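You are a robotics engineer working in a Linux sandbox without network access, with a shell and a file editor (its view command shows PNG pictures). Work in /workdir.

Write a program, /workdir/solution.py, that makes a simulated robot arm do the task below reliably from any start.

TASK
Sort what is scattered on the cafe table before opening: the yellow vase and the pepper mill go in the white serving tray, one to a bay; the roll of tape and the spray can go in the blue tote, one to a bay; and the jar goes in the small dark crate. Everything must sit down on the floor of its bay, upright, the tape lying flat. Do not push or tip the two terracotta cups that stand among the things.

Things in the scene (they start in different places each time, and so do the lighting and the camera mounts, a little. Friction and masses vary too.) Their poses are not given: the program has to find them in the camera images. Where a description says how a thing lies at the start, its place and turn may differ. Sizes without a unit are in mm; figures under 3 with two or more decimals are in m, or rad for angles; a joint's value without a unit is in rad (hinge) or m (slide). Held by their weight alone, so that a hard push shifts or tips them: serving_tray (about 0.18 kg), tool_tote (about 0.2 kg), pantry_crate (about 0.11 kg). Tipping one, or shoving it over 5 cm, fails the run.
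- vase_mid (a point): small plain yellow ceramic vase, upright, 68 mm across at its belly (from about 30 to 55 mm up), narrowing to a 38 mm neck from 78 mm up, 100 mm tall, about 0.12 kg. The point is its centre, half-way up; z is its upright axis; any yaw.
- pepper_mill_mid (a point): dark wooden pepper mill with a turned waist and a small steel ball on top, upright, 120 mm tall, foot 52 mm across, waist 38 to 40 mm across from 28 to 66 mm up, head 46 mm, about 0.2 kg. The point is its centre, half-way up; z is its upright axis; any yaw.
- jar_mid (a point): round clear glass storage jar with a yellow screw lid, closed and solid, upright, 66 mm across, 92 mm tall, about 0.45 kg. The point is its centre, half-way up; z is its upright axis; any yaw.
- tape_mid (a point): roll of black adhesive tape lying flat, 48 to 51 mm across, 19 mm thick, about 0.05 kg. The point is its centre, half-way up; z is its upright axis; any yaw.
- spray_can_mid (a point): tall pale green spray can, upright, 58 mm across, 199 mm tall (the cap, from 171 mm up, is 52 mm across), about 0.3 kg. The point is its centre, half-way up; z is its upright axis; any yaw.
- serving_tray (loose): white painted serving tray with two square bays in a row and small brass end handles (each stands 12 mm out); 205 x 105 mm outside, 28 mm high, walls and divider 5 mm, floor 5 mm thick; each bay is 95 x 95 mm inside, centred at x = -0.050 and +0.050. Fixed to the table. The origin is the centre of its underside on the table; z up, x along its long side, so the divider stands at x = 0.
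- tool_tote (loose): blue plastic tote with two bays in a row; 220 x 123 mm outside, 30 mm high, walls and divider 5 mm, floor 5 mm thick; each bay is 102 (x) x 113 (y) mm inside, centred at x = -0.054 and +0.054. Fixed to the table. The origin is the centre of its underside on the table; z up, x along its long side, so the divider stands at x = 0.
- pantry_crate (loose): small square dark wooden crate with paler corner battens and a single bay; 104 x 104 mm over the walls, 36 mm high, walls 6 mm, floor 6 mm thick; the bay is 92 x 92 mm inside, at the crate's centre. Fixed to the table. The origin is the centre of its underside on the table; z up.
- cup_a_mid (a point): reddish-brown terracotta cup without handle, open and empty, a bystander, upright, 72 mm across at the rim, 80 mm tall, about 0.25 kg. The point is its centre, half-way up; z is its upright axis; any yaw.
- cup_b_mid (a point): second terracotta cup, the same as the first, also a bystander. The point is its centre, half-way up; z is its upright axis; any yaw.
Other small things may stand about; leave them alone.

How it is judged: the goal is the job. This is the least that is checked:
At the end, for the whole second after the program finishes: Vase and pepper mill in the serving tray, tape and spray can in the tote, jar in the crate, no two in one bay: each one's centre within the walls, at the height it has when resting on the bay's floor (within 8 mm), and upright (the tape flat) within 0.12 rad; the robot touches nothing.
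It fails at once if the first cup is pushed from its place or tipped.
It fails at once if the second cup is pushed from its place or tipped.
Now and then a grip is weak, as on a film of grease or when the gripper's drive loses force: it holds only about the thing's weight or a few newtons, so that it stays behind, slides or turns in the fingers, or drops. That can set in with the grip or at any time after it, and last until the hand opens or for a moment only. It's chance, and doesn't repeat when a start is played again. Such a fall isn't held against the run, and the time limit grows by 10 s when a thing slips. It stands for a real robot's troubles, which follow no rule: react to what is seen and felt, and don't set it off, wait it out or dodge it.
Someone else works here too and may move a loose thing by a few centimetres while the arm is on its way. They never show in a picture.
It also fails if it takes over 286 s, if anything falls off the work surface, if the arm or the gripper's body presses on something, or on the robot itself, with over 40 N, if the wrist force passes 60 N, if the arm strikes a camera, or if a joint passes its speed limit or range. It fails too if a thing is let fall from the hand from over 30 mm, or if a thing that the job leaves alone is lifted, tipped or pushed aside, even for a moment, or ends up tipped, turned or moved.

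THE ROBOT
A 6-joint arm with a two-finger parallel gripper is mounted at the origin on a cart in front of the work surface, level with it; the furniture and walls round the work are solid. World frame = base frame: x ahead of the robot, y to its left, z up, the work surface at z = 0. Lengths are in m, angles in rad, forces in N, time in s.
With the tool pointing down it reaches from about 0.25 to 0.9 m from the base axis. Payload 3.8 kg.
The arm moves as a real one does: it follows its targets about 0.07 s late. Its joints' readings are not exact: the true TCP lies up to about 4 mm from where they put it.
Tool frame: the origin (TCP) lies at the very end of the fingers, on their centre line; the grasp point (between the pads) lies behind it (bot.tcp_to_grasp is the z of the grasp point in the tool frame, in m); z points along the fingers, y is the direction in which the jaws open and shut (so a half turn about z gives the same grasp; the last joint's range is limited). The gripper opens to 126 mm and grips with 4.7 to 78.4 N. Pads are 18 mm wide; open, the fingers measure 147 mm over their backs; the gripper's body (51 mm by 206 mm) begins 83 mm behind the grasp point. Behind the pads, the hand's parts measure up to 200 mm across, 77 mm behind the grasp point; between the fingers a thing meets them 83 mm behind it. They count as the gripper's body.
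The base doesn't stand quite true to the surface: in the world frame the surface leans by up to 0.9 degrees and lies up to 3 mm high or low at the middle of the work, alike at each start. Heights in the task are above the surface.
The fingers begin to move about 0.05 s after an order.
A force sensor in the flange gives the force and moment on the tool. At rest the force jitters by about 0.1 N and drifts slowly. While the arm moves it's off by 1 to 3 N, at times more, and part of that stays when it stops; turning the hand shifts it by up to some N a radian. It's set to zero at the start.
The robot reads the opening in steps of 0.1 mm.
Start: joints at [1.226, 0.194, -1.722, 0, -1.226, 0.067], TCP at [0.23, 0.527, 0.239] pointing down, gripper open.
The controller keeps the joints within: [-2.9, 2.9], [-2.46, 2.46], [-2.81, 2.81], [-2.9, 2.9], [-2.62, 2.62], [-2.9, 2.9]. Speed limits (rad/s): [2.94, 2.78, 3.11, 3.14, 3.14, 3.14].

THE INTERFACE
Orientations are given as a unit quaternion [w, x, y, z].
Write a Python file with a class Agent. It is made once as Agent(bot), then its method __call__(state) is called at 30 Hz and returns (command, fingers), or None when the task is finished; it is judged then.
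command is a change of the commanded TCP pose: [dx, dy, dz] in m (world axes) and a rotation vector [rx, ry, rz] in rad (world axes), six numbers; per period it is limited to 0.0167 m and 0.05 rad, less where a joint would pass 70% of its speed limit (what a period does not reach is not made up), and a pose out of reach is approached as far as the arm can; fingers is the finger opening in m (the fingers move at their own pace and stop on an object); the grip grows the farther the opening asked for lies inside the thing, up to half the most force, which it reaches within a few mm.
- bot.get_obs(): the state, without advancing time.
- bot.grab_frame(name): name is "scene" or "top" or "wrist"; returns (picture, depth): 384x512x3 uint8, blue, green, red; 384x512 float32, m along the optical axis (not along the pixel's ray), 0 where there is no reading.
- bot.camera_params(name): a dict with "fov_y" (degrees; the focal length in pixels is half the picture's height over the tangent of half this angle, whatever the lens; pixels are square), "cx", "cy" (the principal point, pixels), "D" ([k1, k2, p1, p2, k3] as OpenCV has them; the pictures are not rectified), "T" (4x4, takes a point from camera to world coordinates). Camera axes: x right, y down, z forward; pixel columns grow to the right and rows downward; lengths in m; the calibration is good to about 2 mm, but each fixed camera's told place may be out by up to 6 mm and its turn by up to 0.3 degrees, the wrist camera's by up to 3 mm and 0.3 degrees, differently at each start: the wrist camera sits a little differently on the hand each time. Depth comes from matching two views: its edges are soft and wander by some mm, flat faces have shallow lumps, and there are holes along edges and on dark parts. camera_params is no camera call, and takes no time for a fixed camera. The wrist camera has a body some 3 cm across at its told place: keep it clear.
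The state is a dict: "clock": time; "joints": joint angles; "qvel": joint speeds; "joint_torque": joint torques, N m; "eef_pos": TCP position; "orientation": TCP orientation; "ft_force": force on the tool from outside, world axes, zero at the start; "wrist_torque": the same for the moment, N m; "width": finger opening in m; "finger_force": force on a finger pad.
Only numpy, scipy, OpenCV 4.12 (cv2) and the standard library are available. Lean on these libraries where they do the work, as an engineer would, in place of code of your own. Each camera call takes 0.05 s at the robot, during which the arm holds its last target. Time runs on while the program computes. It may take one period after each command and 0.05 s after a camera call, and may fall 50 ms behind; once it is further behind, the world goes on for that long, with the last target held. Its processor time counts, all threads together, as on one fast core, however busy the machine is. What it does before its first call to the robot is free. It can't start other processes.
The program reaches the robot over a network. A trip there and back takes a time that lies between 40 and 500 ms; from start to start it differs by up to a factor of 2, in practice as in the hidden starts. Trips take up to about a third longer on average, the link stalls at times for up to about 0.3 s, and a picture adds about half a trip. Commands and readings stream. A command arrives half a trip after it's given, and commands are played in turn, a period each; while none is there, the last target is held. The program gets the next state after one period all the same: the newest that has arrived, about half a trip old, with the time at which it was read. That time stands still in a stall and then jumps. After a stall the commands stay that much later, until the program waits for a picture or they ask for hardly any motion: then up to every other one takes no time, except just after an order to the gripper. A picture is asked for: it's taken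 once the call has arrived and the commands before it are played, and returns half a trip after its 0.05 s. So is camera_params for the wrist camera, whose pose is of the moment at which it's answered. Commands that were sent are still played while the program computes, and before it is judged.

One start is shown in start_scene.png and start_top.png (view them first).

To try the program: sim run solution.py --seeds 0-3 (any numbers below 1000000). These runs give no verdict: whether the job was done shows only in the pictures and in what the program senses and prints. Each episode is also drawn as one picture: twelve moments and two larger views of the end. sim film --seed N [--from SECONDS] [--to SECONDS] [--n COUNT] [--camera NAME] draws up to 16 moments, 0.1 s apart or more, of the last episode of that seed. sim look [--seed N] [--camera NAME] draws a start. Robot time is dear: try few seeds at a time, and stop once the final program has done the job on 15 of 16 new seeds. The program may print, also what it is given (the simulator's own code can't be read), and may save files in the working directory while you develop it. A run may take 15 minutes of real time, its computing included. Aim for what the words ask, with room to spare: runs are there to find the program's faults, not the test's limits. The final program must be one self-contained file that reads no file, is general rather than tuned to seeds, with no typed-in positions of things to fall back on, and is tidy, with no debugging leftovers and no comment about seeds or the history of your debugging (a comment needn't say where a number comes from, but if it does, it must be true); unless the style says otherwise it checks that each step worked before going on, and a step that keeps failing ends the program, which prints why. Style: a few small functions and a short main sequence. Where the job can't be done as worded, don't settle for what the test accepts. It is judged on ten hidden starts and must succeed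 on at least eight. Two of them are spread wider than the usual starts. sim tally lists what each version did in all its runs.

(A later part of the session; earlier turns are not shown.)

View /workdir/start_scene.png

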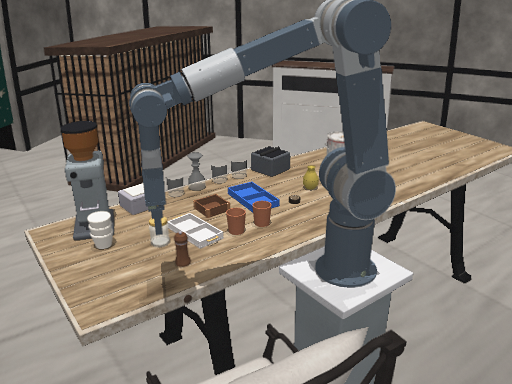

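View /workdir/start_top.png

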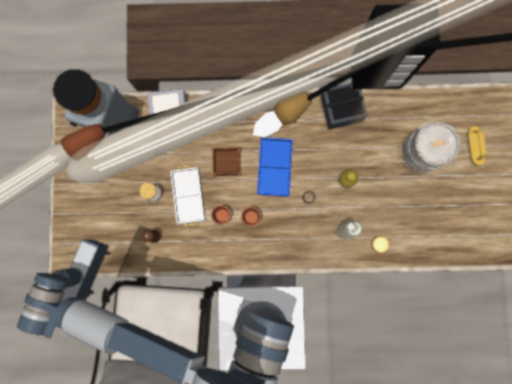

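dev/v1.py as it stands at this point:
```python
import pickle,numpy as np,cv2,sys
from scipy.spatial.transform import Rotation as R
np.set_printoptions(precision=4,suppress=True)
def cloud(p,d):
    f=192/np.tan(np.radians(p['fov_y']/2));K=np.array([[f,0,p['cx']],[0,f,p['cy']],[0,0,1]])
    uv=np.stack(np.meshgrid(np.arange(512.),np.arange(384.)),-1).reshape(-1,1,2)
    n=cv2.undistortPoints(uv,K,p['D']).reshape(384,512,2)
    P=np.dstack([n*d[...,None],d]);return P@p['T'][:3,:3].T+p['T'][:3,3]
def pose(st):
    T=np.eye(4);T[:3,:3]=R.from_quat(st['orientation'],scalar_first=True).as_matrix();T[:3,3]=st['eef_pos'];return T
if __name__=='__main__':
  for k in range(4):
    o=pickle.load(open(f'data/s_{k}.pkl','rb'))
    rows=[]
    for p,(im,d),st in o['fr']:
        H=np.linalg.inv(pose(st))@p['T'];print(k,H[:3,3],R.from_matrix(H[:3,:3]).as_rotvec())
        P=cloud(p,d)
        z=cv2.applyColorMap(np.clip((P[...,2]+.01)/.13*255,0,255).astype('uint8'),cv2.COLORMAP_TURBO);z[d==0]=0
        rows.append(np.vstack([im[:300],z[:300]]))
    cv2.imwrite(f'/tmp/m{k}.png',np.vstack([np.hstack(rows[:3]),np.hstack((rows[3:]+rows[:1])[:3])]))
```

```bash
cd /workdir; cat > solution.py <<'E'
"""Sorts five things on the cafe table into a tray, a tote and a crate.

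All measuring is done with the wrist camera: things are fitted as solids of revolution,
containers by their rims, and whatever else is seen is an obstacle. Things are carried low and
around the others, so that a slip is a short fall onto a free place.

Lengths are in m, in a frame levelled to the table top. A hand pose is (x, y, z, yaw, tilt): the
fingertips' place, the turn about the vertical, and the lean about the level jaw axis.
"""
from collections import namedtuple

import cv2
import numpy as np
from scipy import ndimage
from scipy.optimize import least_squares
from scipy.spatial import cKDTree
from scipy.spatial.transform import Rotation

RATE = 30
UP = np.array([0.0, 0.0, 1.0])
MAP_CORNER, MAP_SIZE = np.array([0.12, -0.75]), np.array([0.84, 1.5])
SURVEY = [(0.42, 0.3), (0.6, 0.2), (0.6, -0.2), (0.42, -0.3), (0.42, 0.0)]
SURVEY_HEIGHT, TRAVEL_HEIGHT = 0.36, 0.25
FAST, CARRY, SLOW = 0.4, 0.16, 0.08     # top speeds, m/s
FULL_OPENING = 0.126
SQUEEZE = 0.008                         # how far inside a thing the jaws are sent
RELEASE_GAP = 0.008                     # between each pad and the thing on letting go
MIN_ROOM, GOOD_ROOM = 0.004, 0.02       # between the hand and an obstacle
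BUMP_FORCE = 12.0
MAX_TRIES = 5


class Setback(Exception):
    """A step did not work; it may be tried again."""


# ---------------------------------------------------------------- things and containers

Cloud = namedtuple("Cloud", "xyz hsv")


def select(cloud, mask):
    return Cloud(cloud.xyz[mask], cloud.hsv[mask])


COLOURS = {
    "yellow": lambda h, s, v: (h >= 15) & (h <= 38) & (s > 80),
    "brown": lambda h, s, v: ((h <= 15) | (h >= 170)) & (s > 60),
    "blue": lambda h, s, v: (h >= 95) & (h <= 130) & (s > 70),
    "pale": lambda h, s, v: s < 60,
    "dark": lambda h, s, v: v < 100,
    "wood": lambda h, s, v: (h >= 11) & (h <= 24) & (s > 45) & (s < 140),
}


def coloured(cloud, colour):
    return COLOURS[colour](*cloud.hsv.T)


class Container:
    """An open box with one or two bays along its x axis. Sizes are given in mm."""

    def __init__(self, name, colour, size, wall, bay_xs):
        self.name, self.colour = name, colour
        self.half, self.height = np.array(size[:2]) / 2000, size[2] / 1000
        self.wall = self.floor = wall / 1000
        self.bay_xs = np.array(bay_xs) / 1000
        self.centre, self.yaw = None, 0.0

    def local(self, xyz):
        return Rotation.from_euler("z", -self.yaw).apply(xyz - np.r_[self.centre, 0])

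    def bays(self):
        """The centres of the bays' floors, the one farthest from the robot first."""
        along = np.array([np.cos(self.yaw), np.sin(self.yaw)])
        spots = [np.r_[self.centre + x * along, self.floor] for x in self.bay_xs]
        return sorted(spots, key=lambda spot: -np.linalg.norm(spot))

    def wall_distance(self, x, y):
        """The distance from the nearest wall's centre line, in the container's own frame."""
        dx, dy = abs(x) - self.half[0] + self.wall / 2, abs(y) - self.half[1] + self.wall / 2
        outer = abs(np.maximum(dx, dy))
        return np.minimum(outer, np.maximum(abs(x), dy)) if len(self.bay_xs) > 1 else outer

    def covers(self, xyz):
        x, y, z = self.local(xyz).T
        floor = (abs(x) < self.half[0]) & (abs(y) < self.half[1]) & (z < self.floor + 0.006)
        return floor | ((self.wall_distance(x, y) < 0.009) & (z < self.height + 0.005))

    def locate(self, cloud):
        """Matches the rim's outline to the cloud, near the last known pose if there is one."""
        cell, known = 0.002, self.centre is not None
        rim = coloured(cloud, self.colour) & (abs(cloud.xyz[:, 2] - self.height + 0.003) < 0.007)
        corner, size = (self.centre - 0.21, np.full(2, 0.42)) if known else (MAP_CORNER, MAP_SIZE)
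        seen = (height_map(cloud.xyz[rim], corner, size, cell) > 0).astype(np.float32)
        x, y = np.mgrid[-68:69, -68:69] * cell
        yaws = self.yaw + np.arange(-12, 13) * 0.035 if known else np.arange(-30, 30) * np.pi / 60
        matches = []
        for yaw in yaws:
            cos, sin = np.cos(yaw), np.sin(yaw)
            outline = np.exp(-(self.wall_distance(cos * x + sin * y, cos * y - sin * x) / 0.004) ** 2)
            score = cv2.matchTemplate(seen, outline.astype(np.float32), cv2.TM_CCORR)
            peak = np.unravel_index(score.argmax(), score.shape)
            matches.append((score[peak] / outline.sum(), yaw, corner + (np.array(peak) + 68.5) * cell))
        share, yaw, centre = max(matches, key=lambda match: match[0])
        if share > 0.2:
            self.centre, self.yaw = centre, yaw
        return share > 0.2


class Thing:
    """A solid of revolution, posed by the centre of its base and its axis. Sizes are given in mm.

    outline: (radius, height) corners. mark: its telling colour and the height where that begins.
    grip, side_grip: (height, width) for a grasp along its axis, and for one across it.
    """

    def __init__(self, name, home, mark, grip, side_grip, outline):
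        self.name, self.home = name, home
        self.colour, self.colour_from = mark[0], mark[1] / 1000
        self.grip, self.side_grip = np.array(grip) / 1000, np.array(side_grip) / 1000
        self.outline = np.array(outline) / 1000
        self.radius, self.height = self.outline.max(axis=0)
        self.surface = cKDTree(np.vstack(
            [np.linspace(a, b, 2 + int(np.linalg.norm(b - a) / 0.0004))
             for a, b in zip(self.outline, self.outline[1:])]))
        self.base, self.axis, self.tries = None, UP, 0

    def centre(self):
        return self.base + self.axis * self.height / 2

    def tilt(self):
        return np.arccos(np.clip(self.axis[2], -1, 1))

    def hull(self, base=None, axis=None):
        """Points on rings around its outline."""
        base, axis = (self.base, self.axis) if base is None else (base, axis)
        angle = np.linspace(0, 2 * np.pi, 12, endpoint=False)
        rings = np.vstack([np.c_[r * np.cos(angle), r * np.sin(angle), np.full(12, z)]
                           for r, z in self.outline if r > 0.012])
        return base + Rotation.align_vectors([axis], [UP])[0].apply(rings)

    def covers(self, xyz, margin=0.008):
        radial, axial = cylindrical(xyz, self.base, self.axis).T
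        return (radial < self.radius + margin) & (abs(axial - self.height / 2) < self.height / 2 + margin)

    def fit(self, blob, base, axis, free):
        """Refines a pose against a blob of points; the axis stays fixed unless it is free."""
        sample = blob.xyz[::1 + len(blob.xyz) // 300]
        across = Rotation.align_vectors([axis], [UP])[0].as_matrix()[:, :2]

        def pose(p):
            turned = axis + across @ p[3:] / self.height if free else axis
            turned = turned / np.linalg.norm(turned)
            return base + p[:3] + (axis - turned) * self.height / 2, turned

        found = least_squares(lambda p: self.surface.query(cylindrical(sample, *pose(p)))[0],
                              np.zeros(5 if free else 3), loss="cauchy", f_scale=0.003,
                              x_scale=0.01, ftol=1e-3, max_nfev=25)
        base, axis = pose(found.x)
        local = cylindrical(blob.xyz, base, axis)
        match = np.exp(-(self.surface.query(local)[0] / 0.005) ** 2)
        match[coloured(blob, self.colour) & (local[:, 1] < self.colour_from - 0.005)] = 0
        above_table = self.hull(base, axis)[:, 2].min() > -0.008
        return (match.mean() if above_table else 0.0), base, axis

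    def best_pose(self, blob, guess, may_lie):
        """Tries it upright first; a leaning or lying pose has to explain the blob clearly better."""
        top = np.percentile(blob.xyz[:, 2], 99)
        crown = blob.xyz[blob.xyz[:, 2] > top - 0.02, :2].mean(axis=0)
        starts = [(np.r_[crown, top - self.height], UP)] + guess
        best = max((self.fit(blob, *start, free=False) for start in starts), key=lambda f: f[0])
        if not may_lie:
            return best
        starts = [best[1:]]
        if best[0] < 0.7:
            middle = np.r_[blob.xyz[:, :2].mean(axis=0), top - self.radius]
            for yaw in np.arange(8) * np.pi / 4:
                axis = np.array([np.cos(yaw), np.sin(yaw), 0])
                starts.append((middle - axis * self.height / 2, axis))
        turned = max((self.fit(blob, *start, free=True) for start in starts), key=lambda f: f[0])
        return turned if turned[0] > best[0] + 0.06 else best

    def locate(self, cloud, within):
        """Takes the pose of the best matching blob within a distance of where it was last."""
        known = self.base is not None
        matches = []
        for blob in blobs(cloud):
            if known and np.linalg.norm(blob.xyz.mean(axis=0)[:2] - self.centre()[:2]) > within:
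                continue
            if coloured(blob, self.colour).mean() < (0.05 if self.colour_from else 0.35):
                continue
            share, base, axis = self.best_pose(blob, [(self.base, self.axis)] if known else [], known)
            if share > 0.5 and (known or abs(base[2]) < 0.008):
                matches.append(((share - 0.45) * len(blob.xyz), base, axis))
        if matches:
            _, self.base, self.axis = max(matches, key=lambda match: match[0])
        return bool(matches)

    def is_in(self, bay):
        off = self.base - bay
        return self.tilt() < 0.1 and abs(off[2]) < 0.006 and np.hypot(*off[:2]) < 0.075 - self.radius


def make_job():
    tray = Container("tray", "pale", (205, 105, 28), 5, (-50, 50))
    tote = Container("tote", "blue", (220, 123, 30), 5, (-54, 54))
    crate = Container("crate", "brown", (104, 104, 36), 6, (0,))
    things = [
        Thing("vase", tray, ("yellow", 0), (31, 68), (44, 68),
              [(0, 0), (24, 0), (31, 15), (34, 30), (34, 52), (27, 66), (19, 78), (17, 90), (19, 100), (0, 100)]),
        Thing("pepper mill", tray, ("brown", 0), (55, 46), (48, 39),
              [(0, 0), (26, 0), (26, 10), (20, 28), (19, 48), (20, 66), (23, 85), (23, 100), (18, 108),
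               (6, 111), (5, 118), (0, 120)]),
        Thing("jar", crate, ("yellow", 72), (40, 66), (52, 66),
              [(0, 0), (33, 0), (33, 46), (33, 92), (0, 92)]),
        Thing("tape", tote, ("dark", 0), (3, 49.5), (10, 49.5),
              [(17, 0), (24.5, 0), (24.5, 19), (17, 19), (17, 0)]),
        Thing("spray can", tote, ("pale", 0), (132, 58), (100, 58),
              [(0, 0), (29, 0), (29, 55), (29, 110), (29, 165), (26, 172), (25, 199), (0, 199)]),
    ]
    return things, [tray, tote, crate]


# ---------------------------------------------------------------- point clouds

def cylindrical(xyz, base, axis):
    axial = (xyz - base) @ axis
    return np.c_[np.linalg.norm(xyz - base - np.outer(axial, axis), axis=1), axial]


def voxels(xyz, size):
    return np.floor(xyz / size + 1024).astype(np.int64) @ [1 << 24, 1 << 12, 1]


def thinned(cloud):
    """One point to a small voxel, and none of the strays."""
    cloud = select(cloud, np.unique(voxels(cloud.xyz, 0.002), return_index=True)[1])
    return select(cloud, cKDTree(cloud.xyz).query(cloud.xyz, k=[7])[0][:, 0] < 0.006)


def height_map(xyz, corner, size, cell):
    heights = np.zeros(np.round(size / cell).astype(int), np.float32)
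    index = np.floor((xyz[:, :2] - corner) / cell).astype(int)
    inside = ((index >= 0) & (index < heights.shape)).all(axis=1)
    np.maximum.at(heights, tuple(index[inside].T), xyz[inside, 2].astype(np.float32))
    return heights


def blobs(cloud, cell=0.004):
    """The parts of the cloud that hang together, seen from above."""
    labels, _ = ndimage.label(height_map(cloud.xyz, MAP_CORNER, MAP_SIZE, cell), np.ones((3, 3)))
    label = labels[tuple(np.floor((cloud.xyz[:, :2] - MAP_CORNER) / cell).astype(int).T)]
    return [select(cloud, label == n) for n in np.flatnonzero(np.bincount(label) >= 80)]


def on_map(xyz):
    return ((xyz[:, :2] > MAP_CORNER) & (xyz[:, :2] < MAP_CORNER + MAP_SIZE - 0.001)).all(axis=1)


def table_plane(cloud):
    """The table top's normal and a point on it."""
    xyz = cloud.xyz[coloured(cloud, "wood") & on_map(cloud.xyz) & (abs(cloud.xyz[:, 2]) < 0.02)][::7]
    if len(xyz) < 300:
        return UP, np.zeros(3)
    terms = np.c_[xyz[:, :2], np.ones(len(xyz))]
    near = abs(xyz[:, 2] - np.median(xyz[:, 2])) < 0.008
    for tolerance in (0.004, 0.002, 0.002):
        plane = np.linalg.lstsq(terms[near], xyz[near, 2], rcond=None)[0]
        near = abs(terms @ plane - xyz[:, 2]) < tolerance
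    normal = np.r_[-plane[:2], 1]
    return normal / np.linalg.norm(normal), xyz[near].mean(axis=0)


class WristCamera:
    """Turns wrist pictures into points, without the hand and without the soft depth edges."""

    def __init__(self, bot):
        self.bot = bot
        lens, state = bot.camera_params("wrist"), bot.get_obs()
        to_tool = Rotation.from_quat(state["orientation"], scalar_first=True).inv()
        self.turn = to_tool * Rotation.from_matrix(lens["T"][:3, :3])
        self.place = to_tool.apply(lens["T"][:3, 3] - state["eef_pos"])
        focal = 192 / np.tan(np.radians(lens["fov_y"]) / 2)
        self.matrix = np.array([[focal, 0, lens["cx"]], [0, focal, lens["cy"]], [0, 0, 1]])
        pixels = np.dstack(np.meshgrid(np.arange(512.0), np.arange(384.0))).reshape(-1, 1, 2)
        rays = cv2.undistortPoints(pixels, self.matrix, np.asarray(lens["D"])).reshape(-1, 2)
        self.rays = self.turn.apply(np.c_[rays, np.ones(len(rays))])
        self.centre_on_hand()

    def centre_on_hand(self):
        """Corrects the camera's told place by where it sees the open pads and the hand's body."""
        depth = self.bot.grab_frame("wrist")[1].reshape(-1, 1)
        x, y, z = (self.rays * depth + self.place)[depth[:, 0] > 0].T
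        pads = (z > -0.045) & (z < -0.01) & (abs(x) < 0.005) & (abs(abs(y) - FULL_OPENING / 2) < 0.007)
        body = (z > -0.125) & (z < -0.11) & (abs(y) < 0.04)
        faces = [x[body], y[pads & (y > 0)], y[pads & (y < 0)]]
        if min(map(len, faces)) > 30:
            front, left, right = map(np.median, faces)
            self.place -= np.clip([front - 0.0255, (left + right) / 2, 0], -0.004, 0.004)

    def grab(self):
        """The points in the tool frame, the depth picture, and the robot's state."""
        picture, depth = self.bot.grab_frame("wrist")
        state = self.bot.get_obs()
        xyz = self.rays * depth.reshape(-1, 1) + self.place
        x, y, z = xyz.T
        behind_pad = abs(y) - state["width"] / 2
        finger = (behind_pad > -0.001) & (behind_pad < 0.014) & (abs(x) < 0.015) & (z < 0.002)
        hand = (finger | ((z < -0.082) & (abs(x) < 0.032))) & (depth.ravel() > 0)
        hand = cv2.dilate(hand.reshape(depth.shape).astype(np.uint8), np.ones((9, 9)))
        farthest = cv2.dilate(depth, np.ones((3, 3)))
        nearest = cv2.erode(np.where(depth > 0, depth, farthest), np.ones((3, 3)))
        good = (depth > 0) & (hand == 0) & (farthest - nearest < 0.04 * depth)
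        cloud = Cloud(xyz, cv2.cvtColor(picture, cv2.COLOR_BGR2HSV).reshape(-1, 3))
        return select(cloud, good.ravel()), np.where(depth > 0, depth, farthest), state

    def hidden(self, xyz, depth):
        """Which points, given in the tool frame, a depth picture tells nothing about."""
        u, v, z = (self.turn.inv().apply(xyz - self.place) @ self.matrix.T).T
        u, v = (np.round(w / np.maximum(z, 1e-3)).astype(int) for w in (u, v))
        in_view = (z > 0) & (u >= 0) & (u < 512) & (v >= 0) & (v < 384)
        return ~in_view | (depth[v.clip(0, 383), u.clip(0, 511)] < z - 0.01)


# ---------------------------------------------------------------- hand, arm and free room

def turn_of(poses):
    yaw, tilt = np.asarray(poses)[..., 3], np.asarray(poses)[..., 4]
    return Rotation.from_euler("ZYX", np.stack([yaw, tilt, np.full_like(yaw, np.pi)], axis=-1))


def placed_points(poses, points):
    """Tool-frame points at each of the poses: (poses, points, 3)."""
    return points @ turn_of(poses).as_matrix().transpose(0, 2, 1) + poses[:, None, :3]


def raised(pose, height):
    return np.r_[pose[:2], height, pose[3:]]


def hand_points(opening):
    """Points that outline the fingers, the body, the camera and the wrist, in the tool frame."""
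    inner, outer = opening / 2, opening / 2 + 0.011
    parts = [([-0.009, 0.009], [-outer, -inner, inner, outer], np.linspace(-0.075, 0, 5)),
             ([-0.026, 0, 0.026], np.linspace(-0.103, 0.103, 11), [-0.088, -0.13, -0.18]),
             ([0.057, 0.093], [-0.037, -0.001], [-0.162, -0.198]),
             ([-0.05, 0, 0.05], [-0.06, 0, 0.06], [-0.22, -0.3, -0.38])]
    return np.vstack([np.stack(np.meshgrid(*part), axis=-1).reshape(-1, 3) for part in parts])


def arm_joints(poses):
    """The joint angles at each of the poses, elbow up, from the arm's measured link lengths."""
    shoulder, upper, fore, hand, shoulder_offset, wrist_offset = 0.3096, 0.4598, 0.5157, 0.3479, 0.0154, 0.054
    tool = turn_of(poses)
    wrist_axis = np.zeros((len(poses), 3))
    for _ in range(4):
        x, y, z = (poses[:, :3] - hand * tool.apply(UP) + wrist_offset * wrist_axis - shoulder * UP).T
        out = np.sqrt(np.maximum(x * x + y * y - shoulder_offset ** 2, 1e-6))
        pan = np.arctan2(y, x) - np.arctan2(shoulder_offset, out)
        elbow = np.arccos(np.clip((out ** 2 + z ** 2 - upper ** 2 - fore ** 2) / (2 * upper * fore), -1, 1))
        lift = np.arctan2(out, z) - np.arctan2(fore * np.sin(elbow), upper + fore * np.cos(elbow))
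        forearm = Rotation.from_euler("ZY", np.c_[pan, lift + elbow])
        roll, bend, spin = (forearm.inv() * tool * Rotation.from_euler("z", np.pi)).as_euler("ZYZ").T
        wrist_axis = forearm.apply(np.c_[-np.sin(roll), np.cos(roll), np.zeros_like(roll)])
    return np.c_[pan, lift, -elbow, roll, -bend, spin]


def reachable(poses):
    """Which poses are clear of the joint limits, the straight elbow and the straight wrist."""
    joints = arm_joints(poses)
    return ((joints > [-2.0, -1.0, -2.72, -2.0, -2.3, -2.7]) & (joints < [2.0, 1.6, -0.4, 2.0, -0.35, 2.7])).all(axis=1)


class Room:
    """How far a point is, sideways, from the nearest obstacle that reaches up to it."""
    CELL, STEP, LEVELS, HEADROOM = 0.003, 0.004, 56, 0.005

    def __init__(self, xyz):
        heights = height_map(xyz, MAP_CORNER, MAP_SIZE, self.CELL)
        self.distance = self.CELL * np.stack(
            [cv2.distanceTransform((heights <= level * self.STEP).astype(np.uint8), cv2.DIST_L2, 3)
             for level in range(self.LEVELS)]).clip(0, 100) - self.CELL / 2

    def at(self, xyz):
        """Obstacles that pass the top level count as endlessly tall."""
        index = ((xyz - np.r_[MAP_CORNER, self.HEADROOM]) / [self.CELL, self.CELL, self.STEP]).astype(int)
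        index = index.clip(0, np.roll(self.distance.shape, -1) - 1)
        return self.distance[index[..., 2], index[..., 0], index[..., 1]]

    def around(self, poses, points):
        return self.at(placed_points(poses, points)).min(axis=1)


def yaws_near(yaw):
    return yaw + np.arange(-30, 31) * np.pi / 18


def best_pose(poses, room, points, yaw):
    """Of the reachable poses, one with room that needs little turning; and the room it has."""
    usable = reachable(poses) & (abs(poses[:, 3] - np.arctan2(poses[:, 1], poses[:, 0])) < 3.0)
    space = np.where(usable, room.around(poses, points), -1)
    merit = np.minimum(space, 1.5 * GOOD_ROOM) - 0.003 * abs(poses[:, 3] - yaw)
    return poses[merit.argmax()], space[merit.argmax()]


def grasp_poses(thing, yaw):
    """Hand poses that grasp the thing, and its width there. A lying one is taken at a slant."""
    tilt, heading = thing.tilt(), np.arctan2(thing.axis[1], thing.axis[0])
    if tilt < 0.1:
        tip = thing.base + thing.axis * thing.grip[0]
        return np.array([[*tip, turn, 0] for turn in yaws_near(yaw)]), thing.grip[1]
    along = tilt < 0.7
    leans = [tilt] if along else tilt - np.array([0.8, 1.0, 1.2])
    poses = np.array([[0, 0, 0, heading + n * np.pi, lean * (-1) ** n] for lean in leans for n in range(-2, 3)])
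    height, width = thing.grip if along else thing.side_grip
    poses[:, :3] = thing.base + thing.axis * height + (0 if along else 0.012) * turn_of(poses).apply(UP)
    poses[:, 2] = np.maximum(poses[:, 2], 0.009 + 0.009 * abs(np.sin(poses[:, 4])))
    return poses, width


Grasp = namedtuple("Grasp", "pose width opening space")


def plan_grasp(thing, room, yaw):
    """The grasp whose fingers pass both the thing and its neighbours with the most to spare."""
    poses, width = grasp_poses(thing, yaw)
    grasps = []
    for gap in (GOOD_ROOM, 0.013, 0.007):
        opening = 2 * (thing.radius + gap)
        pose, space = best_pose(poses, room, hand_points(opening), yaw)
        grasps.append(Grasp(pose, width, opening, min(space, gap)))
    return max(grasps, key=lambda grasp: grasp.space)


def release_poses(thing, hand, spot, yaws):
    """Hand poses that stand the thing, held as it is now, upright on a spot."""
    to_tool = turn_of(hand).inv()
    axis = to_tool.apply(thing.axis)
    poses = np.array([[0, 0, 0, yaw, -np.arctan2(axis[0], -axis[2])] for yaw in yaws])
    poses[:, :3] = spot - turn_of(poses).apply(to_tool.apply(thing.base - hand[:3]))
    return poses


def plan_route(start, goal, room, points, lowest):
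    """Corners of a level way from above start to above goal: low, short and over little."""
    grid = np.mgrid[0.25:0.8:0.05, -0.55:0.56:0.05].reshape(2, -1).T
    vias = np.vstack([(start[:2] + goal[:2]) / 2, grid])
    first, second = (np.linalg.norm(vias - end[:2], axis=1) + 1e-3 for end in (start, goal))
    length = first + second
    ways = []
    for n in np.argsort(length)[:70]:
        via = np.r_[vias[n], (start + (goal - start) * first[n] / length[n])[2:]]
        ways.append((length[n], via, np.vstack([np.linspace(start, via, 16), np.linspace(via, goal, 16)])))
    wanted = min(GOOD_ROOM, 0.8 * room.around(np.array([raised(start, lowest), raised(goal, lowest)]), points).min())
    for height in lowest + np.array([0, 0.01, 0.025, 0.05, 0.08, 0.12, 0.17, 0.22]):
        options = []
        for length, via, poses in ways:
            poses[:, 2] = height
            xyz = placed_points(poses, points)
            space = room.at(xyz).min(axis=1)
            if space.min() >= max(wanted, MIN_ROOM) and xyz[..., 2].min() > 0.02:
                over = room.at(poses[:, :3] * [1, 1, 0]) < 0.045
                options.append((length * (1 + 2 * over.mean() + 2 * (space < 0.04).mean()), via, poses))
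        for _, via, poses in sorted(options, key=lambda option: option[0]):
            if reachable(poses).all():
                straight = np.allclose(via[:2], vias[0])
                return [raised(pose, height) for pose in ([start, goal] if straight else [start, via, goal])]
    raise Setback("there is no free way")


# ---------------------------------------------------------------- the robot

class Agent:
    def __init__(self, bot):
        self.things, self.containers = make_job()
        self.bot, self.camera = bot, WristCamera(bot)
        self.state = bot.get_obs()
        self.level, self.ground = Rotation.identity(), 0.0
        self.cloud = Cloud(np.zeros((0, 3)), np.zeros((0, 3), np.uint8))
        self.bystanders = None
        self.opening, self.held_width = FULL_OPENING, None
        self.take_up_pose(0.0)
        self.steps = self.run()

    def __call__(self, state):
        self.state = state
        command = next(self.steps, None)
        return None if command is None else (command, self.opening)

    # ---- moving

    def measured(self):
        """The hand's place and turn in the table frame."""
        turn = Rotation.from_quat(self.state["orientation"], scalar_first=True)
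        return self.level.inv().apply(self.state["eef_pos"]) - self.ground * UP, self.level.inv() * turn

    def take_up_pose(self, near_yaw):
        """Takes the measured pose for the commanded one."""
        place, self.aim_turn = self.measured()
        self.aim_turn = self.level * self.aim_turn
        yaw, tilt, _ = (self.level.inv() * self.aim_turn).as_euler("ZYX")
        self.pose = np.r_[place, near_yaw + (yaw - near_yaw + np.pi) % (2 * np.pi) - np.pi, tilt]

    def step_to(self, pose):
        turn = self.level * turn_of(pose)
        command = np.r_[self.level.apply(pose[:3] - self.pose[:3]), (turn * self.aim_turn.inv()).as_rotvec()]
        self.pose, self.aim_turn = pose, turn
        return command

    def wait(self, seconds):
        for _ in range(round(seconds * RATE)):
            yield np.zeros(6)

    def move(self, goal, speed, guarded=False):
        """Moves in a straight line. Returns False if it stopped for a bump or a lost grip."""
        start, force = self.pose, self.state["ft_force"]
        joint_travel = abs(np.diff(arm_joints(np.linspace(start, goal, 11)), axis=0)).max() * 10
        seconds = max(np.linalg.norm(goal[:3] - start[:3]) / speed, joint_travel / 1.6,
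                      np.linalg.norm(goal[3:] - start[3:]) / 1.2)
        ramp = 0.35 if seconds > 0.05 else 0.1
        pace = np.convolve(np.ones(int(seconds * RATE) + 1), np.hanning(int(ramp * RATE) + 2))
        for share in np.cumsum(pace) / pace.sum():
            if guarded and self.trouble(force):
                return False
            yield self.step_to(start + share * (goal - start))
        return True

    def trouble(self, force):
        lost = self.held_width is not None and self.state["width"] < self.held_width - 0.004
        return lost or np.linalg.norm(self.state["ft_force"] - force) > BUMP_FORCE

    def settle(self):
        """Waits until the arm is seen to stand where it was sent. Returns whether it got there."""
        for _ in range(2 * RATE):
            yield np.zeros(6)
            if np.linalg.norm(self.measured()[0] - self.pose[:3]) < 0.003 and abs(self.state["qvel"]).max() < 0.03:
                return True
        self.take_up_pose(self.pose[3])
        return False

    def travel(self, goal):
        """Takes the empty hand to a pose, above everything unless it is only a small shift."""
        if abs(goal - self.pose).max() > 0.05:
            lowest = max(TRAVEL_HEIGHT, goal[2], self.pose[2])
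            for corner in plan_route(self.pose, goal, Room(self.cloud.xyz), hand_points(self.opening), lowest):
                yield from self.move(corner, FAST)
        yield from self.move(goal, FAST / 2)

    def set_jaws(self, opening):
        """Orders an opening and waits until the fingers have reached it or stopped on something."""
        self.opening, widths = opening, []
        while len(widths) < 3 * RATE:
            yield np.zeros(6)
            widths.append(self.state["width"])
            gripping = opening < widths[0] and self.state["finger_force"] > 1
            if abs(widths[-1] - opening) < 0.001 or (gripping and len(widths) > 6 and np.ptp(widths[-6:]) < 0.0003):
                return

    # ---- seeing

    def look(self):
        """Takes a picture, adds it to the map, and returns what stands on the table in it."""
        yield from self.wait(0.25)
        view, depth, self.state = self.camera.grab()
        place, turn = self.measured()
        eye = place + turn.apply(self.camera.place)
        normal, point = table_plane(Cloud(turn.apply(view.xyz) + place, view.hsv))
        fix = Rotation.align_vectors([UP], [normal])[0]
        drop = (eye + fix.apply(point - eye))[2]
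        place, turn = eye + fix.apply(place - eye) - drop * UP, fix * turn
        self.ground, self.pose = self.ground + drop, raised(self.pose, self.pose[2] - drop)
        view = Cloud(turn.apply(view.xyz) + place, view.hsv)
        view = thinned(select(view, on_map(view.xyz) & (view.xyz[:, 2] > 0.01)))
        kept = select(self.cloud, self.camera.hidden(turn.inv().apply(self.cloud.xyz - place), depth))
        self.cloud = thinned(Cloud(*map(np.vstack, zip(view, kept))))
        return view

    def find_level(self):
        """Turns the working frame so that the table top is level in it."""
        yield from self.wait(0.25)
        view, _, self.state = self.camera.grab()
        place, turn = self.measured()
        normal, point = table_plane(Cloud(turn.apply(view.xyz) + place, view.hsv))
        self.level, self.ground = Rotation.align_vectors([normal], [UP])[0], normal @ point
        self.take_up_pose(self.pose[3])

    def unexplained(self, cloud, thing=None):
        """The cloud without the containers, the bystanders and the things other than this one."""
        others = [t for t in self.things + self.containers if t is not thing and getattr(t, "base", 0) is not None]
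        cloud = select(cloud, ~np.any([other.covers(cloud.xyz) for other in others], axis=0))
        if self.bystanders is None:
            return cloud
        return select(cloud, self.bystanders.query(cloud.xyz, distance_upper_bound=0.007)[0] > 1)

    def forget(self, thing):
        self.cloud = select(self.cloud, ~thing.covers(self.cloud.xyz))

    def room_without(self, thing):
        return Room(self.cloud.xyz[~thing.covers(self.cloud.xyz)])

    def track(self, thing):
        """Looks at a thing, and at the containers near it, afresh."""
        self.forget(thing)
        view = yield from self.look()
        for container in self.containers:
            if np.linalg.norm(container.centre - thing.centre()[:2]) < 0.17:
                container.locate(view)
        return thing.locate(self.unexplained(view, thing), 0.1)

    def survey(self):
        """Looks over the whole table and finds every container and thing."""
        yield from self.move(raised(self.pose, max(self.pose[2], TRAVEL_HEIGHT)), FAST)
        for x, y in SURVEY if self.pose[1] > 0 else [(x, -y) for x, y in SURVEY]:
            yield from self.move(np.array([x, y, SURVEY_HEIGHT, 0, 0]), FAST)
            if self.bystanders is None and y == 0.3:
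                yield from self.find_level()
            yield from self.look()
        for container in self.containers:
            if not container.locate(self.cloud):
                raise Setback(f"the {container.name} is not to be seen")
        for thing in self.things:
            if not thing.locate(self.unexplained(self.cloud, thing), np.inf):
                raise Setback(f"the {thing.name} is not to be seen")
        if self.bystanders is None:
            self.bystanders = cKDTree(self.unexplained(self.cloud).xyz)

    # ---- handling

    def free_bays(self, thing):
        others = [other for other in self.things if other is not thing]
        return [bay for bay in thing.home.bays()
                if all(np.linalg.norm(other.centre()[:2] - bay[:2]) > 0.05 for other in others)]

    def is_done(self, thing):
        return any(thing.is_in(bay) for bay in self.free_bays(thing))

    def approach(self, thing):
        """Brings the open fingers around the thing, following it if it has been moved."""
        for _ in range(5):
            grasp = plan_grasp(thing, self.room_without(thing), self.pose[3])
            if grasp.space < MIN_ROOM:
                raise Setback("there is no room for the fingers")
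            self.opening = grasp.opening
            above = raised(grasp.pose, thing.hull()[:, 2].max() + 0.025)
            if abs(above - self.pose).max() < 0.008 or abs(above - self.pose)[3:].max() < 0.05 > 8 * abs(above - self.pose)[:3].max():
                break
            yield from self.travel(above)
            if not (yield from self.track(thing)):
                raise Setback("it is not where it was")
        else:
            raise Setback("it does not stay in one place")
        yield from self.move(above, SLOW)
        yield from self.set_jaws(grasp.opening)
        if not (yield from self.move(grasp.pose, SLOW, guarded=True)):
            raise Setback("the fingers met something on the way down")
        before = thing.centre()
        if (yield from self.track(thing)) and np.linalg.norm(thing.centre() - before) > 0.006:
            raise Setback("it is not between the fingers")
        return grasp

    def grip(self, thing, grasp):
        yield from self.set_jaws(grasp.width - SQUEEZE)
        self.held_width = self.state["width"]
        if abs(self.held_width - grasp.width) > 0.006:
            raise Setback(f"the jaws closed to {self.held_width * 1000:.0f} mm")

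    def carry(self, thing, goal, speed):
        """Moves the hand, and with it the thing's expected pose."""
        start = self.pose
        arrived = yield from self.move(goal, speed, guarded=True)
        turn = turn_of(self.pose) * turn_of(start).inv()
        thing.base, thing.axis = self.pose[:3] + turn.apply(thing.base - start[:3]), turn.apply(thing.axis)
        return arrived

    def check_hold(self, thing):
        """Looks at the thing in the hand. Returns whether it sits as it did."""
        base, axis = thing.base, thing.axis
        seen = yield from self.track(thing)
        if self.state["width"] < self.opening + 0.001:
            raise Setback("it slipped out of the fingers")
        steady = not seen or (np.linalg.norm(thing.base - base) < 0.005 and thing.axis @ axis > np.cos(0.08))
        if steady:
            thing.base, thing.axis = base, axis
        self.forget(thing)
        self.held_width = self.state["width"]
        return steady

    def pick(self, thing):
        grasp = yield from self.approach(thing)
        yield from self.grip(thing, grasp)
        self.forget(thing)
        rest = thing.hull()[:, 2].min()
        lifted = raised(self.pose, self.pose[2] + max(thing.home.height + 0.015 - rest, 0.02))
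        yield from self.carry(thing, lifted, SLOW)
        if not (yield from self.check_hold(thing)):
            gap = max(thing.hull()[:, 2].min() - rest - 0.001, 0)
            yield from self.carry(thing, raised(self.pose, self.pose[2] - gap), SLOW)
            raise Setback("it slid in the fingers")

    def plan_release(self, thing, room):
        """The bay to use and the hand pose there."""
        options = []
        for bay in self.free_bays(thing):
            poses = release_poses(thing, self.pose, bay + 0.001 * UP, yaws_near(self.pose[3]))
            options.append((bay, *best_pose(poses, room, hand_points(self.held_width + 2 * RELEASE_GAP), self.pose[3])))
        if not options or max(option[2] for option in options) < MIN_ROOM:
            raise Setback("no bay is free")
        return max(options, key=lambda option: min(option[2], 0.008))[:2]

    def place(self, thing):
        for _ in range(6):
            room = Room(self.cloud.xyz)
            bay, goal = self.plan_release(thing, room)
            if np.linalg.norm((goal - self.pose)[:2]) < 0.008 and abs(goal - self.pose)[3:].max() < 0.05:
                break
            points = np.vstack([hand_points(self.held_width), turn_of(self.pose).inv().apply(thing.hull() - self.pose[:3])])
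            lowest = max(goal[2] - bay[2] + thing.home.height + 0.014, self.pose[2])
            for corner in plan_route(self.pose, goal, room, points, lowest):
                if not (yield from self.carry(thing, corner, CARRY)):
                    break
            yield from self.check_hold(thing)
        else:
            raise Setback("it could not be brought over its bay")
        yield from self.carry(thing, raised(goal, self.pose[2]), SLOW)
        yield from self.carry(thing, raised(goal, min(goal[2] + 0.006, self.pose[2])), SLOW)
        yield from self.carry(thing, goal, SLOW / 4)
        yield from self.settle()
        yield from self.let_go(thing)
        if not (yield from self.track(thing)) or not self.is_done(thing):
            raise Setback("it does not sit in its bay")

    def let_go(self, thing):
        if self.held_width is not None:
            opening, self.held_width = max(self.held_width, thing.grip[1]) + 2 * RELEASE_GAP, None
            yield from self.set_jaws(opening)
        yield from self.move(raised(self.pose, max(self.pose[2], thing.hull()[:, 2].max() + 0.04)), FAST / 3)

    def next_thing(self):
        """The first unsorted thing that is easy to grasp, or else the least hemmed in."""
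        todo = [thing for thing in self.things if not self.is_done(thing)]
        return max(todo, default=None, key=lambda thing: (
            bool(self.free_bays(thing)), min(plan_grasp(thing, self.room_without(thing), 0.0).space, 0.012)))

    def run(self):
        try:
            yield from self.survey()
            while thing := self.next_thing():
                try:
                    yield from self.pick(thing)
                    yield from self.place(thing)
                    print(f"{thing.name}: in the {thing.home.name}")
                except Setback as why:
                    print(f"{thing.name}: {why}")
                    thing.tries += 1
                    yield from self.let_go(thing)
                    if thing.tries == MAX_TRIES:
                        raise Setback(f"the {thing.name} failed {MAX_TRIES} times")
                    if not (yield from self.track(thing)):
                        yield from self.survey()
                if all(map(self.is_done, self.things)):
                    yield from self.survey()
            print("done: everything sits in its bay")
        except Setback as why:
            print(f"stopped: {why}")
E
cat > dev/off1.py <<'E'
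import sys,time;sys.path.insert(0,'/workdir')
from v1 import *
import solution as S
class Bot:
    def __init__(s,fr): s.fr=fr;s.i=0
    def camera_params(s,n): return s.fr[s.i][0]
    def get_obs(s): return s.fr[s.i][2]
    def grab_frame(s,n): return s.fr[s.i][1]
def run(g):
    try:
        while True: next(g)
    except StopIteration as e: return e.value
profs=[]
for k in range(4):
    o=pickle.load(open(f'data/s_{k}.pkl','rb'));b=Bot(o['fr']);a=S.Agent(b)
    print('cam',a.camera.place)
    if k==0:
        L=o['log'][100::60];P=[]
        for s in o['log'][:400:40]:
            y,t,r=R.from_quat(s['orientation'],scalar_first=True).as_euler('ZYX');print(S.arm_joints(np.array([[*s['eef_pos'],y,t]]))[0]-s['joints'])
        s=o['fr'][5][2]
    run(a.find_level());views=[]
    for b.i in range(3):
        t=time.time();views.append(run(a.look()));print('look',time.time()-t,len(a.cloud.xyz))
    for c in a.containers:
        t=time.time();print(c.name,c.locate(a.cloud),c.centre,c.yaw,time.time()-t)
        t=time.time();print(c.name,c.locate(views[1]),c.centre,c.yaw,time.time()-t)
    row=[]
    for th in a.things:
        t=time.time();print(th.name,th.locate(a.unexplained(a.cloud,th),9),th.base,time.time()-t)
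        if th.base is None: continue
        im=np.full((630,180,3),255,'u1');im[::30]=220;im[:,::30]=220
        for v in views:
            m=th.covers(v.xyz,.012)
            if m.sum()<100: continue
            t=time.time();f=th.best_pose(S.select(v,m),[(th.base,th.axis)],True);print('    ',m.sum(),round(f[0],2),f[1]-th.base,f[2],round(time.time()-t,2))
            l=S.cylindrical(v.xyz[m],f[1],f[2]);im[np.clip(629-l[:,1]*3000,0,629).astype(int),np.clip(l[:,0]*3000,0,179).astype(int)]=cv2.cvtColor(v.hsv[m][None],cv2.COLOR_HSV2BGR)[0]//3*2
        cv2.polylines(im,[np.c_[th.outline[:,0]*3000,629-th.outline[:,1]*3000].astype('i4')],False,(0,0,255));row.append(im)
    profs.append(np.hstack(row))
    t=time.time();th=a.next_thing();print(th.name,time.time()-t)
cv2.imwrite('/tmp/p.png',np.vstack([np.hstack(profs[:2]),np.hstack(profs[2:])]))
E
python3 dev/off1.py
```

View /tmp/p.png

```text
cam [ 0.0753 -0.0167 -0.1797]
[-0.0001 -0.      0.0001  0.     -0.0001 -0.0001]
[ 0.0002  0.0001  0.0001 -0.0004 -0.0002  0.0003]
[-0.0001 -0.0001  0.      0.0001 -0.     -0.0001]
[-0.001  -0.0001  0.0002  0.0014 -0.0001 -0.0012]
[-0.0011  0.0001  0.0003  0.0014 -0.0003 -0.0013]
[ 0.0006 -0.0005 -0.0005 -0.001   0.0005  0.0007]
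[ 0.0024 -0.0009 -0.0011 -0.0033  0.001   0.0036]
[ 0.0012 -0.0001 -0.0002 -0.0016 -0.      0.0018]
[-0.0011 -0.0005 -0.0002  0.0014  0.0003 -0.0016]
[-0.3107  0.0829  0.1537  0.6545 -0.1436 -0.7412]
look 0.059644460678100586 13069
look 0.06837201118469238 19328
look 0.08163595199584961 25605
tray True [0.685 0.025] 0.10471975511965977 0.19017457962036133
tray True [0.68  0.026] 0.10471975511965977 0.0383303165435791
tote True [ 0.513 -0.135] -0.05235987755982988 0.18298768997192383
tote True [ 0.508 -0.134] -0.05235987755982988 0.03795671463012695
crate True [0.625 0.187] -1.5707963267948963 0.1780104637145996
crate True [0.626 0.186] -1.5707963267948963 0.03727102279663086
vase True [ 0.4621  0.2728 -0.0009] 0.030472755432128906
     834 0.96 [-0.0046 -0.0024  0.0007] [0. 0. 1.] 0.02
     1254 0.95 [-0.0001  0.0005  0.0003] [0. 0. 1.] 0.02
pepper mill True [ 0.5878 -0.2845 -0.0002] 0.0318148136138916
     1281 0.96 [-0.0024  0.0008 -0.0003] [0. 0. 1.] 0.02
     556 0.96 [0.0013 0.0012 0.    ] [0. 0. 1.] 0.02
jar True [ 0.4963  0.0824 -0.0002] 0.02414846420288086
     1593 0.95 [-0.0048 -0.0009 -0.0001] [0. 0. 1.] 0.02
     938 0.96 [ 0.     -0.0008  0.0001] [0. 0. 1.] 0.01
     2114 0.94 [ 0.0015  0.0006 -0.0001] [0. 0. 1.] 0.02
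tape True [ 0.4955  0.1808 -0.0012] 0.04132580757141113
     324 0.95 [-0.0022 -0.001  -0.0001] [0. 0. 1.] 0.01
     328 0.96 [ 0.0005  0.0002 -0.0001] [0. 0. 1.] 0.01
spray can True [ 0.3718  0.24   -0.0021] 0.03882026672363281
     1647 0.76 [-0.0025 -0.0006 -0.0006] [0. 0. 1.] 0.02
     2352 0.87 [ 0.0013  0.0011 -0.0018] [0. 0. 1.] 0.02
vase 0.44097399711608887
cam [ 0.074  -0.0187 -0.1797]
look 0.05047178268432617 10760
look 0.06575727462768555 18229
look 0.08112692832946777 25337
tray True [0.669 0.001] 0.0 0.1901686191558838
tray True [0.664 0.002] 0.0 0.03849959373474121
tote True [ 0.577 -0.251] -0.10471975511965977 0.18915796279907227
tote True [ 0.574 -0.25 ] -0.10471975511965977 0.03879809379577637
crate True [0.535 0.161] -1.5707963267948963 0.18674588203430176
crate True [0.534 0.162] -1.5707963267948963 0.03900623321533203
vase True [ 0.391  -0.3075 -0.0003] 0.021597862243652344
     1296 0.94 [-0.0018 -0.0002 -0.0004] [0. 0. 1.] 0.02
     863 0.95 [ 0.0004  0.0005 -0.0003] [0. 0. 1.] 0.02
pepper mill True [ 0.4657 -0.455   0.0002] 0.02802109718322754
     914 0.96 [-0.0003 -0.0001 -0.0001] [0. 0. 1.] 0.01
jar True [ 0.4039 -0.2092 -0.0001] 0.025673627853393555
     1380 0.94 [-0.0012  0.0005 -0.0001] [0. 0. 1.] 0.02
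     1071 0.97 [ 0.0023  0.0019 -0.0002] [0. 0. 1.] 0.02
tape True [ 0.6213  0.3602 -0.0011] 0.04205727577209473
     351 0.95 [-0.0044  0.0001  0.0002] [0. 0. 1.] 0.01
     463 0.96 [0.0002 0.0004 0.0002] [0. 0. 1.] 0.01
spray can True [ 0.4134 -0.0682 -0.002 ] 0.04861879348754883
     1645 0.93 [-0.0035  0.0006  0.0001] [0. 0. 1.] 0.03
     1614 0.77 [-0.002   0.0014  0.0002] [0. 0. 1.] 0.02
     2165 0.81 [ 0.0024  0.0017 -0.0007] [0. 0. 1.] 0.02
vase 0.3912079334259033
cam [ 0.0762 -0.019  -0.1797]
look 0.054630279541015625 12161
look 0.0661158561706543 18404
look 0.07106828689575195 23994
tray True [0.647 0.275] -0.10471975511965977 0.19272541999816895
tray True [0.646 0.274] -0.13971975511965978 0.04074978828430176
tote True [0.669 0.111] -0.10471975511965977 0.19123220443725586
tote True [0.664 0.112] -0.13971975511965978 0.04106402397155762
crate True [ 0.619 -0.171] -0.10471975511965977 0.19833111763000488
crate True [ 0.616 -0.166] -0.10471975511965977 0.040608882904052734
vase True [ 0.5299 -0.0251 -0.0013] 0.025208234786987305
     1503 0.95 [-0.0073  0.0002  0.0002] [0. 0. 1.] 0.02
     864 0.96 [-0.0039  0.0006  0.    ] [0. 0. 1.] 0.02
     1224 0.94 [0.001  0.0005 0.0003] [0. 0. 1.] 0.02
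pepper mill True [ 0.422  -0.0518 -0.0007] 0.04574704170227051
     921 0.94 [-0.0072  0.0014 -0.0003] [0. 0. 1.] 0.02
     666 0.96 [-0.003   0.0015 -0.0001] [0. 0. 1.] 0.02
     859 0.96 [0.0009 0.0007 0.0001] [0. 0. 1.] 0.02
jar True [ 0.3568 -0.2645 -0.0008] 0.024288177490234375
     758 0.95 [-0.0037  0.0053 -0.0004] [0. 0. 1.] 0.02
     1148 0.95 [ 0.0006  0.0007 -0.0001] [0. 0. 1.] 0.02
tape True [ 0.4046  0.345  -0.0009] 0.03859281539916992
     258 0.95 [-0.0034  0.0022 -0.0007] [0. 0. 1.] 0.01
     380 0.96 [-0.0002  0.0002 -0.0001] [0. 0. 1.] 0.01
spray can True [ 0.3809  0.1902 -0.0026] 0.04068565368652344
     1766 0.86 [-0.0029  0.0017  0.0004] [0. 0. 1.] 0.02
     1847 0.87 [0.0012 0.0023 0.0002] [0. 0. 1.] 0.02
     557 0.94 [ 0.0055 -0.0002  0.0001] [0. 0. 1.] 0.04
vase 0.43030214309692383
cam [ 0.0733 -0.0187 -0.1797]
look 0.05992269515991211 13346
look 0.05904793739318848 16186
look 0.0726628303527832 22709
tray True [0.555 0.257] -0.10471975511965977 0.19184565544128418
tray True [0.556 0.256] -0.13971975511965978 0.04242992401123047
tote True [ 0.669 -0.005] -0.10471975511965977 0.19857072830200195
tote True [ 0.664 -0.004] -0.10471975511965977 0.03944587707519531
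crate True [ 0.693 -0.163] -1.5707963267948963 0.1925370693206787
crate True [ 0.69  -0.162] -1.6057963267948963 0.039342641830444336
vase True [ 0.466   0.4849 -0.0008] 0.0183413028717041
     1103 0.95 [-0.0001  0.0003  0.0002] [0. 0. 1.] 0.02
pepper mill True [ 0.5068  0.138  -0.0001] 0.03302788734436035
     805 0.96 [-0.005   0.0002 -0.0003] [0. 0. 1.] 0.02
     651 0.96 [-0.0023  0.0003 -0.0001] [0. 0. 1.] 0.02
     619 0.95 [ 0.0013 -0.0002  0.0012] [0. 0. 1.] 0.03
jar True [ 0.4308  0.0528 -0.0004] 0.01839733123779297
     1706 0.95 [-0.0043 -0.0005 -0.0001] [0. 0. 1.] 0.02
     998 0.96 [-0.0024 -0.0004 -0.    ] [0. 0. 1.] 0.03
     1886 0.95 [0.0019 0.001  0.0002] [0. 0. 1.] 0.02
tape True [ 0.3252 -0.3946 -0.0014] 0.04396343231201172
     283 0.96 [-0.0025  0.0014 -0.0001] [0. 0. 1.] 0.01
     283 0.96 [ 0.     -0.0001  0.    ] [0. 0. 1.] 0.01
spray can True [ 0.531  -0.3727 -0.0023] 0.050900936126708984
     1154 0.96 [-0.0047  0.003   0.0001] [0. 0. 1.] 0.03
     1245 0.72 [0.0008 0.0002 0.0001] [0. 0. 1.] 0.02
vase 0.45180630683898926
```

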